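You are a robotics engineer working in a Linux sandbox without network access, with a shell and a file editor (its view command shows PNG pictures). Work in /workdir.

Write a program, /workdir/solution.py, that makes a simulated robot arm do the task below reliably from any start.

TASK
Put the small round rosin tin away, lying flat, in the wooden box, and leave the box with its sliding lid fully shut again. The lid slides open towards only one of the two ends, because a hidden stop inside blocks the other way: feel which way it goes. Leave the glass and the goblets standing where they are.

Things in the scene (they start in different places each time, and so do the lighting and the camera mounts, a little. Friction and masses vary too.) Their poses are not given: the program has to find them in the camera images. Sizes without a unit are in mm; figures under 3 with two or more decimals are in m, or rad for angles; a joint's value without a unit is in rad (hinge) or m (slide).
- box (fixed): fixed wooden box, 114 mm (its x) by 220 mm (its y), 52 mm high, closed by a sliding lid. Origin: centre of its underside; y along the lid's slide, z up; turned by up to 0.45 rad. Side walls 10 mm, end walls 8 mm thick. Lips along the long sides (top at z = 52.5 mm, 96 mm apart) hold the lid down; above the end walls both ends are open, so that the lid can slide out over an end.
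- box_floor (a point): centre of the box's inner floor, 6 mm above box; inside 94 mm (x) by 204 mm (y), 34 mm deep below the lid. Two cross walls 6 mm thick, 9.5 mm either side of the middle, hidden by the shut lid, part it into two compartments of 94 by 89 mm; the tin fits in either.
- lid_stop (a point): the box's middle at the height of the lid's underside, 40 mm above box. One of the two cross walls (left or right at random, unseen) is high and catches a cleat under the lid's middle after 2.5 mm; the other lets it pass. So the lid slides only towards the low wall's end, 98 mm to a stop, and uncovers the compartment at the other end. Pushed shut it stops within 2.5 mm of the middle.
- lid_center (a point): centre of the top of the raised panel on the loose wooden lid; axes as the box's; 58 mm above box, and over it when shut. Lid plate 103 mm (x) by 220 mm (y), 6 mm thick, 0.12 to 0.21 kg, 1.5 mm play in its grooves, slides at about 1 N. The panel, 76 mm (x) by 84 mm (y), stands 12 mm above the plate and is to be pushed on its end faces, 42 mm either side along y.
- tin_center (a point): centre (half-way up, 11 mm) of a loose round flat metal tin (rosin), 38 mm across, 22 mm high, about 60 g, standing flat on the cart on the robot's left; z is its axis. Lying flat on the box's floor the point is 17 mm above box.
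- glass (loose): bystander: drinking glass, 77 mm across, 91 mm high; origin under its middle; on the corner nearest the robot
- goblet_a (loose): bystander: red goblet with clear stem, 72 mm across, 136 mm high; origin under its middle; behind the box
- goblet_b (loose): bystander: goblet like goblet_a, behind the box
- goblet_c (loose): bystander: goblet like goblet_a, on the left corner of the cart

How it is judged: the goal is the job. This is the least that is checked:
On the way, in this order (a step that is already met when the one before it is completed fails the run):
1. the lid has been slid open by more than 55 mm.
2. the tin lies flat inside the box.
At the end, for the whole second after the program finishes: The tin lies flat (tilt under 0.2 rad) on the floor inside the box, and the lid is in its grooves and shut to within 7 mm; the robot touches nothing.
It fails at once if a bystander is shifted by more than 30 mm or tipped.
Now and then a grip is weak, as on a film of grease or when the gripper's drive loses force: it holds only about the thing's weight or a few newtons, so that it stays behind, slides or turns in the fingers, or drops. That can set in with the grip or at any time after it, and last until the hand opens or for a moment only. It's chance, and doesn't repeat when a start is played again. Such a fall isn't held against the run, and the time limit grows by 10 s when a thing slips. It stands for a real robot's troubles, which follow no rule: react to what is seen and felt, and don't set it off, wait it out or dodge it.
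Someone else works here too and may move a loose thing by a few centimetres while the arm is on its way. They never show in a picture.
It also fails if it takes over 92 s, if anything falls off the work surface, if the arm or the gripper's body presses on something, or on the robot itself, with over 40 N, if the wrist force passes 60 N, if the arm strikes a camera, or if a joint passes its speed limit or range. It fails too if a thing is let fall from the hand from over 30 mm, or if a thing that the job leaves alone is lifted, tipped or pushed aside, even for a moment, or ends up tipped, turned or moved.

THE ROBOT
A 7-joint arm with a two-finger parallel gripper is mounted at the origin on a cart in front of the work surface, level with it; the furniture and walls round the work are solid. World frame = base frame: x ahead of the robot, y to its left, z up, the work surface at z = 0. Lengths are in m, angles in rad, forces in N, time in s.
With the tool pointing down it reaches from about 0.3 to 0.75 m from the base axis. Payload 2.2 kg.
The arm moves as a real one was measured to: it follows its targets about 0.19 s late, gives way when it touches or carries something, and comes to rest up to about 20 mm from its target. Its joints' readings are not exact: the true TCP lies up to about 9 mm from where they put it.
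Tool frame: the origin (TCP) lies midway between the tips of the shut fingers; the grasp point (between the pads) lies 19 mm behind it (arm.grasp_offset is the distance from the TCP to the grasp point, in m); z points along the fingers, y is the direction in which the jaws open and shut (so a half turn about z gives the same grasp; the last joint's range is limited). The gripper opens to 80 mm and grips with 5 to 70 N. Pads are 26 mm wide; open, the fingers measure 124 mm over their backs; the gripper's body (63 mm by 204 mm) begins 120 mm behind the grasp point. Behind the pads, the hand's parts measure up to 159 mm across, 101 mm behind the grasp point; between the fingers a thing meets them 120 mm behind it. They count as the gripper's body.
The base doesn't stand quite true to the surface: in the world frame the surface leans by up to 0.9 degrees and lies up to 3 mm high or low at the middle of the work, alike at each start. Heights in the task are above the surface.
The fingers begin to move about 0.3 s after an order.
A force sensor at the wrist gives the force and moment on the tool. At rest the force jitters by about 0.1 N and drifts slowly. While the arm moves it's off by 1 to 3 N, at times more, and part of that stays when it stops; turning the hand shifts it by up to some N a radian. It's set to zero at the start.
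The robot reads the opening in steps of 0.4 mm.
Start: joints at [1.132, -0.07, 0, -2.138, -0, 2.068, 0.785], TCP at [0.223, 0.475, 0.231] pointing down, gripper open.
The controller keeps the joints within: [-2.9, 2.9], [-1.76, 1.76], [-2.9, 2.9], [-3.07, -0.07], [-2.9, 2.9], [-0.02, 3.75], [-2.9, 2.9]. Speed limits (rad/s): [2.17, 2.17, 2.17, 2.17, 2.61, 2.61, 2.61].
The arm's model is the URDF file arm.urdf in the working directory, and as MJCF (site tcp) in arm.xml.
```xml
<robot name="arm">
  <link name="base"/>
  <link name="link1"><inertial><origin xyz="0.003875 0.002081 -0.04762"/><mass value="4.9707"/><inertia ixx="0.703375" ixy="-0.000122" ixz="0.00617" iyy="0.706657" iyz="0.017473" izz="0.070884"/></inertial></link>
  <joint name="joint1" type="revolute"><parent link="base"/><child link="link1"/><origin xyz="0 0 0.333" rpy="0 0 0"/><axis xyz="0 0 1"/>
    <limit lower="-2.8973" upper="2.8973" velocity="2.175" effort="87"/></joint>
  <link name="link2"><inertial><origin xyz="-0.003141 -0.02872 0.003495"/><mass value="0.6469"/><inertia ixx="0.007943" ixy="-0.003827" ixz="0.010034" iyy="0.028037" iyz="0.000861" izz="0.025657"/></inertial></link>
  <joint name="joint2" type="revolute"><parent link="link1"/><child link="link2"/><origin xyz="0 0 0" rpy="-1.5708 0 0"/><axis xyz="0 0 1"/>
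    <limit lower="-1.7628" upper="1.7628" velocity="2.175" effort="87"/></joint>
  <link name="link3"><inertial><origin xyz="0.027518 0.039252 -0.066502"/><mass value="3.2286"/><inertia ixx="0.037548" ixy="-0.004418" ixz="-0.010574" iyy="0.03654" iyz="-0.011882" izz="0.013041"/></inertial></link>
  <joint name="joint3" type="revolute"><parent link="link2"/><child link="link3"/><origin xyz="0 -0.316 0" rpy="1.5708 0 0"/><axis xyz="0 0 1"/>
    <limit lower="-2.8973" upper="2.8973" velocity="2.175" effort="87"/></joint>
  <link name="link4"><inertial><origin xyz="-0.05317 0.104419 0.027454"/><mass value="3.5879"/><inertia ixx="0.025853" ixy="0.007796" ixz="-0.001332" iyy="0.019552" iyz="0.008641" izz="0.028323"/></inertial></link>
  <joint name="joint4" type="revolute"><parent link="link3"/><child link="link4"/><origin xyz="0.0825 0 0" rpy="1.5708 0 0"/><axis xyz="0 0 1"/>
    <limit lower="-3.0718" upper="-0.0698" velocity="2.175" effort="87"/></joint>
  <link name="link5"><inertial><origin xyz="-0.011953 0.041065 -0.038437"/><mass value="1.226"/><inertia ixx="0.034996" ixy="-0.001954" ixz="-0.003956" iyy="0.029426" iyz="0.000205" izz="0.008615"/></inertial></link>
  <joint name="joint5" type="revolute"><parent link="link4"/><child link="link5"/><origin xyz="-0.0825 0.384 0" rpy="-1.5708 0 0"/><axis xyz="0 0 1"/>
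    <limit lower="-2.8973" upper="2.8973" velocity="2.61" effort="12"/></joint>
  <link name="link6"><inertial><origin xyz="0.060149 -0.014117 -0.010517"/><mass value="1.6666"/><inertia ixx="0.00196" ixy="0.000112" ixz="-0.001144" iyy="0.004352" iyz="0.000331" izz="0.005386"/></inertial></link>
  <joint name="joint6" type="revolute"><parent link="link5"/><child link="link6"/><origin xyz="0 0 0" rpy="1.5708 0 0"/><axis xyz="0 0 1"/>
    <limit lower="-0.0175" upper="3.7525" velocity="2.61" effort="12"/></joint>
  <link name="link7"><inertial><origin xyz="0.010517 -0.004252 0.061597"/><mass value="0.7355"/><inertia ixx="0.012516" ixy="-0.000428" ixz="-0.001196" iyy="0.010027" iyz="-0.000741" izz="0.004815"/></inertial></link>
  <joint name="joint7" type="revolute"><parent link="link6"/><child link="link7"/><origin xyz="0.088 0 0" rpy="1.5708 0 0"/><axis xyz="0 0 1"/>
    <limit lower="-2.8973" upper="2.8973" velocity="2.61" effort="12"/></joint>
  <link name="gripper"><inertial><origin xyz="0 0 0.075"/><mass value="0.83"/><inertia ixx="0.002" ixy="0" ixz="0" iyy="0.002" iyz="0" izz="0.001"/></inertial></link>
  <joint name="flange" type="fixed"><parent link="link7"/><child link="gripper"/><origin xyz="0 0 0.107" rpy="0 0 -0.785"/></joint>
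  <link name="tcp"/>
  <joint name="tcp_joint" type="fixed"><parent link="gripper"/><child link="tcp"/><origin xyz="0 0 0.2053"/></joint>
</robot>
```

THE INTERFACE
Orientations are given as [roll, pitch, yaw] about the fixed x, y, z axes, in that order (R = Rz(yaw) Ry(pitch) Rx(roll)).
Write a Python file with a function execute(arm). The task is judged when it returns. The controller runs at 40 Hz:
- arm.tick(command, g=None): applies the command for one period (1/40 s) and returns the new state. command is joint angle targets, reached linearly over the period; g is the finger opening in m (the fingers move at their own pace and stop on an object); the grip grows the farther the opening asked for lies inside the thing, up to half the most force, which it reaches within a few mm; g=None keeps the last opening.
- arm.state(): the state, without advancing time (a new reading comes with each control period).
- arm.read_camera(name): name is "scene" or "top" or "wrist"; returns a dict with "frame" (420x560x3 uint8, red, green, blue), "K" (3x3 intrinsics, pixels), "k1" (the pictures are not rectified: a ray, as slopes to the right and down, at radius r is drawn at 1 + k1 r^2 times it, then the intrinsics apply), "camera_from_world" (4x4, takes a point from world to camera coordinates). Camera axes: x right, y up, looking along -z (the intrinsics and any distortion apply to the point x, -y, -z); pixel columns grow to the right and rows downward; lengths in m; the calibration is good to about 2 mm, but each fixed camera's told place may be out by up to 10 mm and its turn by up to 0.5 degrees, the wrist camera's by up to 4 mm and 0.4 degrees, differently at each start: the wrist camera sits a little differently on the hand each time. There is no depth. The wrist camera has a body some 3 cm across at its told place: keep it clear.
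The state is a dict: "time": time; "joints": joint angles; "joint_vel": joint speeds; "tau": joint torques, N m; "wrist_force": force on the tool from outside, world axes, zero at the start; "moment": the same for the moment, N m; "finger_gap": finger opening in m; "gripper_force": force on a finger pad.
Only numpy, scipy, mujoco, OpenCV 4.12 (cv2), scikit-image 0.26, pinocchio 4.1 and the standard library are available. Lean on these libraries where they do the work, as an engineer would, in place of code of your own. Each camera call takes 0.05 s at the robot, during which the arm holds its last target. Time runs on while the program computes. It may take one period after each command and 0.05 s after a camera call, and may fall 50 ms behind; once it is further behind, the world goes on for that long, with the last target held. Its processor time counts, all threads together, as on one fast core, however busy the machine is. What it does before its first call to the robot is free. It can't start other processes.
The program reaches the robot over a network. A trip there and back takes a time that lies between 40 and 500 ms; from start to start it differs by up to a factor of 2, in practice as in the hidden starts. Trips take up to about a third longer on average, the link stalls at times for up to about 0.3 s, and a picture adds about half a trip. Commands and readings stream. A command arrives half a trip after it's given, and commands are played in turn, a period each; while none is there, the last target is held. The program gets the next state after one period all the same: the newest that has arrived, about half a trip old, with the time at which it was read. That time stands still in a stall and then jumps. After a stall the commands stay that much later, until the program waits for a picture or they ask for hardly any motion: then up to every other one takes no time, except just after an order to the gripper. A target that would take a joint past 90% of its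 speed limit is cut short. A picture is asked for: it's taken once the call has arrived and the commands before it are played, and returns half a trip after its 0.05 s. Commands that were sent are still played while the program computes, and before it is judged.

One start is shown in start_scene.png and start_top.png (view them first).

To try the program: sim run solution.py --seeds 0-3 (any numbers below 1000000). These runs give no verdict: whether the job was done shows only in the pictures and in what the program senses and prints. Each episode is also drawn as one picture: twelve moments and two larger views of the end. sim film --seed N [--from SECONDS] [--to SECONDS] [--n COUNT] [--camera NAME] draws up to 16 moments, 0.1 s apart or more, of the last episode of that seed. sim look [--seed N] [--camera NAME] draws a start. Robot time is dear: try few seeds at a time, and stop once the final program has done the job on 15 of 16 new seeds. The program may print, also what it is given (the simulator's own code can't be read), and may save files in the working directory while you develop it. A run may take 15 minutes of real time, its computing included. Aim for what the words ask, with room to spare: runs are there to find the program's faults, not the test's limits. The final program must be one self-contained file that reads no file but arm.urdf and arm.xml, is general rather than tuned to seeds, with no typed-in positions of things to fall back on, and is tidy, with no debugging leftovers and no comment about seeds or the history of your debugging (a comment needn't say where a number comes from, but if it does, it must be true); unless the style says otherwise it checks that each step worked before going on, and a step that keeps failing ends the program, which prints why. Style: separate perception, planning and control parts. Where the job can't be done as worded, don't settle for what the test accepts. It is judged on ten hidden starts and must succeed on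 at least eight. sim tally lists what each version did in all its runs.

View /workdir/start_scene.png

View /workdir/start_top.png

```bash
cd /workdir; ls -la; cat arm.xml; sim --help; nproc
```

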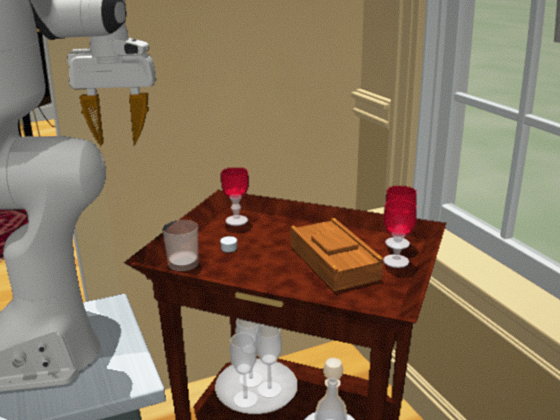

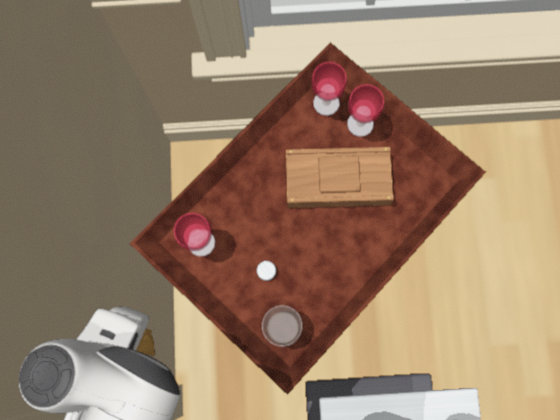

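```text
total 748
drwxr-xr-x  3 agent agent   4096 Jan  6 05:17 .
drwxr-xr-x 23 root  root    4096 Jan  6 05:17 ..
-rw-r--r--  1 agent agent   3568 Jan  1  1970 arm.urdf
-rw-r--r--  1 agent agent   2538 Jan  1  1970 arm.xml
drwxr-xr-x  2 agent agent   4096 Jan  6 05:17 pics
-rw-r--r--  1 agent agent 412996 Jan  1  1970 start_scene.png
-rw-r--r--  1 agent agent 329574 Jan  1  1970 start_top.png
<mujoco model="arm">
  <compiler angle="radian" eulerseq="XYZ"/>
  <worldbody>
    <body name="link1" pos="0 0 0.333" euler="0 0 0">
      <joint name="joint1" axis="0 0 1" range="-2.8973 2.8973" armature="0.159"/>
      <inertial pos="0.003875 0.002081 -0.04762" mass="4.9707" fullinertia="0.703375 0.706657 0.070884 -0.000122 0.00617 0.017473"/>
      <body name="link2" pos="0 0 0" euler="-1.5708 0 0">
        <joint name="joint2" axis="0 0 1" range="-1.7628 1.7628" armature="0.119"/>
        <inertial pos="-0.003141 -0.02872 0.003495" mass="0.6469" fullinertia="0.007943 0.028037 0.025657 -0.003827 0.010034 0.000861"/>
        <body name="link3" pos="0 -0.316 0" euler="1.5708 0 0">
          <joint name="joint3" axis="0 0 1" range="-2.8973 2.8973" armature="0.101"/>
          <inertial pos="0.027518 0.039252 -0.066502" mass="3.2286" fullinertia="0.037548 0.03654 0.013041 -0.004418 -0.010574 -0.011882"/>
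          <body name="link4" pos="0.0825 0 0" euler="1.5708 0 0">
            <joint name="joint4" axis="0 0 1" range="-3.0718 -0.0698" armature="0.0946"/>
            <inertial pos="-0.05317 0.104419 0.027454" mass="3.5879" fullinertia="0.025853 0.019552 0.028323 0.007796 -0.001332 0.008641"/>
            <body name="link5" pos="-0.0825 0.384 0" euler="-1.5708 0 0">
              <joint name="joint5" axis="0 0 1" range="-2.8973 2.8973" armature="0.0529"/>
              <inertial pos="-0.011953 0.041065 -0.038437" mass="1.226" fullinertia="0.034996 0.029426 0.008615 -0.001954 -0.003956 0.000205"/>
              <body name="link6" pos="0 0 0" euler="1.5708 0 0">
                <joint name="joint6" axis="0 0 1" range="-0.0175 3.7525" armature="0.0323"/>
                <inertial pos="0.060149 -0.014117 -0.010517" mass="1.6666" fullinertia="0.00196 0.004352 0.005386 0.000112 -0.001144 0.000331"/>
                <body name="link7" pos="0.088 0 0" euler="1.5708 0 0">
                  <joint name="joint7" axis="0 0 1" range="-2.8973 2.8973" armature="0.027"/>
                  <inertial pos="0.010517 -0.004252 0.061597" mass="0.7355" fullinertia="0.012516 0.010027 0.004815 -0.000428 -0.001196 -0.000741"/>
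                  <body name="gripper" pos="0 0 0.107" euler="0 0 -0.785">
                    <inertial pos="0 0 0.075" mass="0.83" diaginertia="0.002 0.002 0.001"/>
                    <site name="tcp" pos="0 0 0.2053"/>
                  </body>
                </body>
              </body>
            </body>
          </body>
        </body>
      </body>
    </body>
  </worldbody>
</mujoco>usage: sim [-h] {run,look,film,tally} ...

positional arguments:
  {run,look,film,tally}

options:
  -h, --help            show this help message and exit
4
```

```bash
cd /workdir; sim run --help; sim look --help; sim film --help; sim tally; for s in 0 1 2; do sim look --seed $s; done; sim look --seed 0 --camera wrist; ls pics; python3 -c "import sys;print(sys.version)"
```

```text
usage: sim run [-h] [--seeds SEEDS] [--film] program

positional arguments:
  program

options:
  -h, --help     show this help message and exit
  --seeds SEEDS
  --film
usage: sim look [-h] [--seed SEED] [--camera CAMERA]

options:
  -h, --help       show this help message and exit
  --seed SEED
  --camera CAMERA
usage: sim film [-h] [--seed SEED] [--from START] [--to STOP] [--n N]
                [--camera CAMERA]

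options:
  -h, --help       show this help message and exit
  --seed SEED
  --from START
  --to STOP
  --n N
  --camera CAMERA
no runs yet
picture: /workdir/pics/look_1.png
picture: /workdir/pics/look_2.png
picture: /workdir/pics/look_3.png
picture: /workdir/pics/look_4.png
look_1.png
look_2.png
look_3.png
look_4.png
3.13.15 (main, Aug  5 2026, 12:25:43) [GCC 15.3.0]
```

View /workdir/pics/look_1.png

View /workdir/pics/look_2.png

View /workdir/pics/look_4.png

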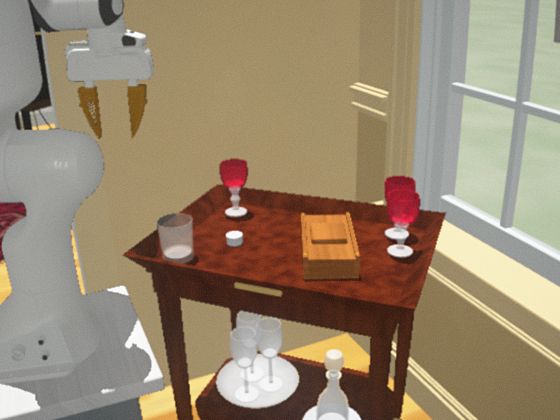

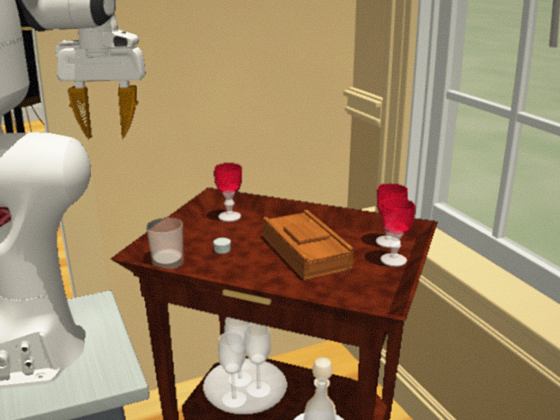

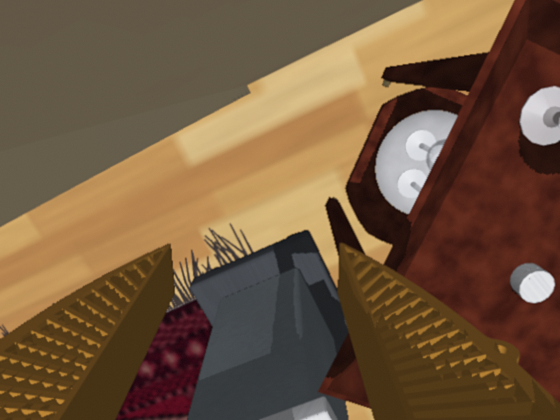

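```bash
cd /workdir; mkdir -p data; cat > cap.py <<'E'
import pickle, time, numpy as np
def execute(arm):
    d={}
    s=arm.state(); print(s, arm.grasp_offset, [a for a in dir(arm) if not a.startswith('_')])
    for n in ('top','scene','wrist'):
        d[n]=arm.read_camera(n); print(n, arm.state()['time'])
    d['state']=arm.state()
    np.set_printoptions(precision=4,suppress=True)
    for n in ('top','scene','wrist'):
        print(n,d[n].keys(),d[n]['K'],d[n]['k1'],np.linalg.inv(d[n]['camera_from_world']))
    pickle.dump(d,open('data/cap_%d.pkl'%(time.time()*1000),'wb'))
E
sim run cap.py --seeds 0-5; ls data
```

```text
seed 0: ran (1.63 s)
  peaks (forces smoothed over 0.04 s; joint_speed as a share of its limit): {'wrist_N': 0.02, 'joint_speed': 0.0}
  printed:
    {'time': 0.0, 'joints': array([ 1.13199727e+00, -6.67670785e-02, -1.39231047e-04, -2.14410818e+00,
           -1.33623162e-07,  2.06752994e+00,  7.85005283e-01]), 'joint_vel': array([-6.50469954e-04, -5.64130082e-04, -5.79043278e-04, -5.02473411e-04,
            2.09813143e-04,  1.15673173e-03,  8.91214092e-05]), 'tau': array([  0.2411144 , -28.72240943,   0.28817059,  23.8655892 ,
             0.55982957,   2.74814233,   0.12790203]), 'wrist_force': array([0., 0., 0.]), 'moment': array([-0.00144246, -0.00093304, -0.00216969]), 'gripper_force': 0.0, 'finger_gap': 0.080416} 0.0189 ['PlanningError', 'grasp_offset', 'read_camera', 'state', 'tick']
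    top 0.0917
    scene 0.2
    wrist 0.3167
    top dict_keys(['frame', 'K', 'k1', 'camera_from_world']) [[647.3088   0.     292.5648]
     [  0.     647.3088 211.8732]
     [  0.       0.       1.    ]] -0.014283572654419062 [[-0.001   0.9687 -0.2484  0.2174]
     [-0.9999  0.0027  0.0144  0.2428]
     [ 0.0146  0.2484  0.9686  1.3401]
     [ 0.      0.      0.      1.    ]]
    scene dict_keys(['frame', 'K', 'k1', 'camera_from_world']) [[574.2667   0.     277.6787]
     [  0.     574.2667 216.8202]
     [  0.       0.       1.    ]] -0.1729982388712069 [[ 0.9072  0.1911 -0.3748  0.0266]
     [-0.4202  0.3666 -0.8301 -0.8928]
     [-0.0213  0.9105  0.4129  0.6127]
     [ 0.      0.      0.      1.    ]]
    wrist dict_keys(['frame', 'K', 'k1', 'camera_from_world']) [[414.6791   0.     278.0938]
     [  0.     414.6791 203.1878]
     [  0.       0.       1.    ]] -0.043395152204288495 [[ 0.9055  0.4055  0.1251  0.2691]
     [-0.4244  0.8656  0.2657  0.5455]
     [-0.0006 -0.2937  0.9559  0.4106]
     [ 0.      0.      0.      1.    ]]
seed 1: ran (1.69 s)
  peaks (forces smoothed over 0.04 s; joint_speed as a share of its limit): {'wrist_N': 0.02, 'joint_speed': 0.0}
  printed:
    {'time': 0.0, 'joints': array([ 1.13200057e+00, -6.67640511e-02, -1.43837822e-04, -2.14411147e+00,
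            7.99524409e-07,  2.06753867e+00,  7.84998754e-01]), 'joint_vel': array([-5.59429753e-04, -3.32920567e-04,  6.08752965e-04,  3.61159544e-05,
            2.87962665e-04,  6.84162014e-04,  2.67485757e-04]), 'tau': array([  0.25036168, -28.6536009 ,   0.32124937,  23.94749809,
             0.62112336,   2.77456963,   0.12682467]), 'wrist_force': array([0., 0., 0.]), 'moment': array([ 0.00214107, -0.00489868,  0.00144932]), 'gripper_force': 0.0, 'finger_gap': 0.080416} 0.0189 ['PlanningError', 'grasp_offset', 'read_camera', 'state', 'tick']
    top 0.1083
    scene 0.2417
    wrist 0.3667
    top dict_keys(['frame', 'K', 'k1', 'camera_from_world']) [[647.3088   0.     292.5648]
     [  0.     647.3088 211.8732]
     [  0.       0.       1.    ]] -0.014283572654419062 [[-0.0587  0.9726 -0.2251  0.2122]
     [-0.9983 -0.0565  0.0161  0.2335]
     [ 0.003   0.2256  0.9742  1.3326]
     [ 0.      0.      0.      1.    ]]
    scene dict_keys(['frame', 'K', 'k1', 'camera_from_world']) [[574.2667   0.     277.6787]
     [  0.     574.2667 216.8202]
     [  0.       0.       1.    ]] -0.1729982388712069 [[ 0.9082  0.1667 -0.384   0.0445]
     [-0.4185  0.3799 -0.8249 -0.8733]
     [ 0.0083  0.9099  0.4148  0.6114]
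     [ 0.      0.      0.      1.    ]]
    wrist dict_keys(['frame', 'K', 'k1', 'camera_from_world']) [[414.6791   0.     278.0938]
     [  0.     414.6791 203.1878]
     [  0.       0.       1.    ]] -0.043395152204288495 [[ 0.9055  0.4055  0.1251  0.2691]
     [-0.4244  0.8656  0.2657  0.5455]
     [-0.0006 -0.2937  0.9559  0.4106]
     [ 0.      0.      0.      1.    ]]
seed 2: ran (1.63 s)
  peaks (forces smoothed over 0.04 s; joint_speed as a share of its limit): {'wrist_N': 0.02, 'joint_speed': 0.0}
  printed:
    {'time': 0.0, 'joints': array([ 1.13200502e+00, -6.67639381e-02, -1.41713260e-04, -2.14410849e+00,
           -2.79440952e-06,  2.06754132e+00,  7.85000956e-01]), 'joint_vel': array([ 3.60200826e-04, -8.45206149e-05,  3.09660546e-04, -9.56350254e-04,
            2.11107771e-04,  3.66495422e-04,  7.50379540e-05]), 'tau': array([  0.23987307, -28.71675933,   0.21840955,  23.86483866,
             0.57868041,   2.75281226,   0.0534747 ]), 'wrist_force': array([0., 0., 0.]), 'moment': array([ 0.00053922,  0.00281316, -0.00153215]), 'gripper_force': 0.0, 'finger_gap': 0.080416} 0.0189 ['PlanningError', 'grasp_offset', 'read_camera', 'state', 'tick']
    top 0.0917
    scene 0.2
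    wrist 0.3167
    top dict_keys(['frame', 'K', 'k1', 'camera_from_world']) [[647.3088   0.     292.5648]
     [  0.     647.3088 211.8732]
     [  0.       0.       1.    ]] -0.014283572654419062 [[-0.0201  0.9694 -0.2447  0.2018]
     [-0.9998 -0.0186  0.0085  0.2246]
     [ 0.0037  0.2448  0.9696  1.366 ]
     [ 0.      0.      0.      1.    ]]
    scene dict_keys(['frame', 'K', 'k1', 'camera_from_world']) [[574.2667   0.     277.6787]
     [  0.     574.2667 216.8202]
     [  0.       0.       1.    ]] -0.1729982388712069 [[ 0.9112  0.1608 -0.3794  0.0207]
     [-0.4118  0.3874 -0.8248 -0.8898]
     [ 0.0143  0.9078  0.4192  0.6172]
     [ 0.      0.      0.      1.    ]]
    wrist dict_keys(['frame', 'K', 'k1', 'camera_from_world']) [[414.6791   0.     278.0938]
     [  0.     414.6791 203.1878]
     [  0.       0.       1.    ]] -0.043395152204288495 [[ 0.9055  0.4055  0.1251  0.2691]
     [-0.4244  0.8656  0.2657  0.5455]
     [-0.0006 -0.2937  0.9559  0.4106]
     [ 0.      0.      0.      1.    ]]
seed 3: ran (1.67 s)
  peaks (forces smoothed over 0.04 s; joint_speed as a share of its limit): {'wrist_N': 0.02, 'joint_speed': 0.0}
  printed:
    {'time': 0.0, 'joints': array([ 1.13200181e+00, -6.67645324e-02, -1.45012597e-04, -2.14410886e+00,
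            5.24544392e-06,  2.06753693e+00,  7.85001997e-01]), 'joint_vel': array([ 3.52251929e-05,  3.83519975e-05, -1.86298591e-04, -8.11395161e-04,
           -9.05175824e-05, -1.67216053e-04, -6.15063260e-06]), 'tau': array([  0.30973168, -28.68737571,   0.25433373,  23.80199906,
             0.57689151,   2.79275048,   0.14118531]), 'wrist_force': array([0., 0., 0.]), 'moment': array([-0.00142498, -0.00198098, -0.00302926]), 'gripper_force': 0.0, 'finger_gap': 0.080416} 0.0189 ['PlanningError', 'grasp_offset', 'read_camera', 'state', 'tick']
    top 0.1
    scene 0.2167
    wrist 0.3417
    top dict_keys(['frame', 'K', 'k1', 'camera_from_world']) [[647.3088   0.     292.5648]
     [  0.     647.3088 211.8732]
     [  0.       0.       1.    ]] -0.014283572654419062 [[ 0.0209  0.9726 -0.2315  0.2167]
     [-0.9996  0.0241  0.0113  0.2243]
     [ 0.0166  0.2312  0.9728  1.3601]
     [ 0.      0.      0.      1.    ]]
    scene dict_keys(['frame', 'K', 'k1', 'camera_from_world']) [[574.2667   0.     277.6787]
     [  0.     574.2667 216.8202]
     [  0.       0.       1.    ]] -0.1729982388712069 [[ 0.9194  0.1337 -0.3699  0.0315]
     [-0.3917  0.397  -0.8301 -0.8772]
     [ 0.0359  0.9081  0.4173  0.6217]
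     [ 0.      0.      0.      1.    ]]
    wrist dict_keys(['frame', 'K', 'k1', 'camera_from_world']) [[414.6791   0.     278.0938]
     [  0.     414.6791 203.1878]
     [  0.       0.       1.    ]] -0.043395152204288495 [[ 0.9055  0.4055  0.1251  0.2691]
     [-0.4244  0.8656  0.2657  0.5455]
     [-0.0006 -0.2937  0.9559  0.4106]
     [ 0.      0.      0.      1.    ]]
seed 4: ran (1.67 s)
  peaks (forces smoothed over 0.04 s; joint_speed as a share of its limit): {'wrist_N': 0.02, 'joint_speed': 0.0}
  printed:
    {'time': 0.0, 'joints': array([ 1.13200135e+00, -6.67639121e-02, -1.42646061e-04, -2.14410621e+00,
            1.48859570e-06,  2.06753671e+00,  7.84994829e-01]), 'joint_vel': array([-2.07898609e-04, -5.82757369e-04, -3.49255643e-04, -3.55643420e-04,
            1.48258960e-04,  8.68800673e-05, -7.76483637e-06]), 'tau': array([  0.26456621, -28.77244642,   0.22918886,  23.87745735,
             0.54558965,   2.84339733,   0.03680584]), 'wrist_force': array([0., 0., 0.]), 'moment': array([ 0.00562659, -0.00404125,  0.00604232]), 'gripper_force': 0.0, 'finger_gap': 0.080416} 0.0189 ['PlanningError', 'grasp_offset', 'read_camera', 'state', 'tick']
    top 0.1
    scene 0.2167
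    wrist 0.3417
    top dict_keys(['frame', 'K', 'k1', 'camera_from_world']) [[647.3088   0.     292.5648]
     [  0.     647.3088 211.8732]
     [  0.       0.       1.    ]] -0.014283572654419062 [[-0.0638  0.9662 -0.2499  0.2153]
     [-0.9979 -0.0604  0.0214  0.2311]
     [ 0.0056  0.2508  0.968   1.3275]
     [ 0.      0.      0.      1.    ]]
    scene dict_keys(['frame', 'K', 'k1', 'camera_from_world']) [[574.2667   0.     277.6787]
     [  0.     574.2667 216.8202]
     [  0.       0.       1.    ]] -0.1729982388712069 [[ 0.9105  0.1721 -0.376   0.0375]
     [-0.4133  0.4061 -0.815  -0.8674]
     [ 0.0124  0.8975  0.4409  0.6365]
     [ 0.      0.      0.      1.    ]]
    wrist dict_keys(['frame', 'K', 'k1', 'camera_from_world']) [[414.6791   0.     278.0938]
     [  0.     414.6791 203.1878]
     [  0.       0.       1.    ]] -0.043395152204288495 [[ 0.9055  0.4055  0.1251  0.2691]
     [-0.4244  0.8656  0.2657  0.5455]
     [-0.0006 -0.2937  0.9559  0.4106]
     [ 0.      0.      0.      1.    ]]
seed 5: ran (1.63 s)
  peaks (forces smoothed over 0.04 s; joint_speed as a share of its limit): {'wrist_N': 0.02, 'joint_speed': 0.0}
  printed:
    {'time': 0.0, 'joints': array([ 1.13200206e+00, -6.67674147e-02, -1.43504996e-04, -2.14411390e+00,
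            2.11611409e-06,  2.06753256e+00,  7.84993828e-01]), 'joint_vel': array([-0.00033326, -0.00085816,  0.00012588, -0.00051218,  0.00018391,
           -0.00057362, -0.00036873]), 'tau': array([  0.29326609, -28.78915885,   0.29225298,  23.77032689,
             0.53317298,   2.73572377,   0.15598176]), 'wrist_force': array([0., 0., 0.]), 'moment': array([-0.00047551,  0.00127279,  0.0020403 ]), 'gripper_force': 0.0, 'finger_gap': 0.080416} 0.0189 ['PlanningError', 'grasp_offset', 'read_camera', 'state', 'tick']
    top 0.0917
    scene 0.2
    wrist 0.3167
    top dict_keys(['frame', 'K', 'k1', 'camera_from_world']) [[647.3088   0.     292.5648]
     [  0.     647.3088 211.8732]
     [  0.       0.       1.    ]] -0.014283572654419062 [[-0.0316  0.9662 -0.2557  0.1908]
     [-0.9995 -0.0282  0.0171  0.231 ]
     [ 0.0093  0.2561  0.9666  1.3585]
     [ 0.      0.      0.      1.    ]]
    scene dict_keys(['frame', 'K', 'k1', 'camera_from_world']) [[574.2667   0.     277.6787]
     [  0.     574.2667 216.8202]
     [  0.       0.       1.    ]] -0.1729982388712069 [[ 0.9034  0.1762 -0.391   0.0354]
     [-0.4288  0.3648 -0.8264 -0.8626]
     [-0.003   0.9142  0.4052  0.6119]
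     [ 0.      0.      0.      1.    ]]
    wrist dict_keys(['frame', 'K', 'k1', 'camera_from_world']) [[414.6791   0.     278.0938]
     [  0.     414.6791 203.1878]
     [  0.       0.       1.    ]] -0.043395152204288495 [[ 0.9055  0.4055  0.1251  0.2691]
     [-0.4244  0.8656  0.2657  0.5455]
     [-0.0006 -0.2937  0.9559  0.4106]
     [ 0.      0.      0.      1.    ]]
6 run
cap_1799212720139.pkl
cap_1799212720211.pkl
cap_1799212720512.pkl
cap_1799212721354.pkl
cap_1799212726442.pkl
cap_1799212726569.pkl
```

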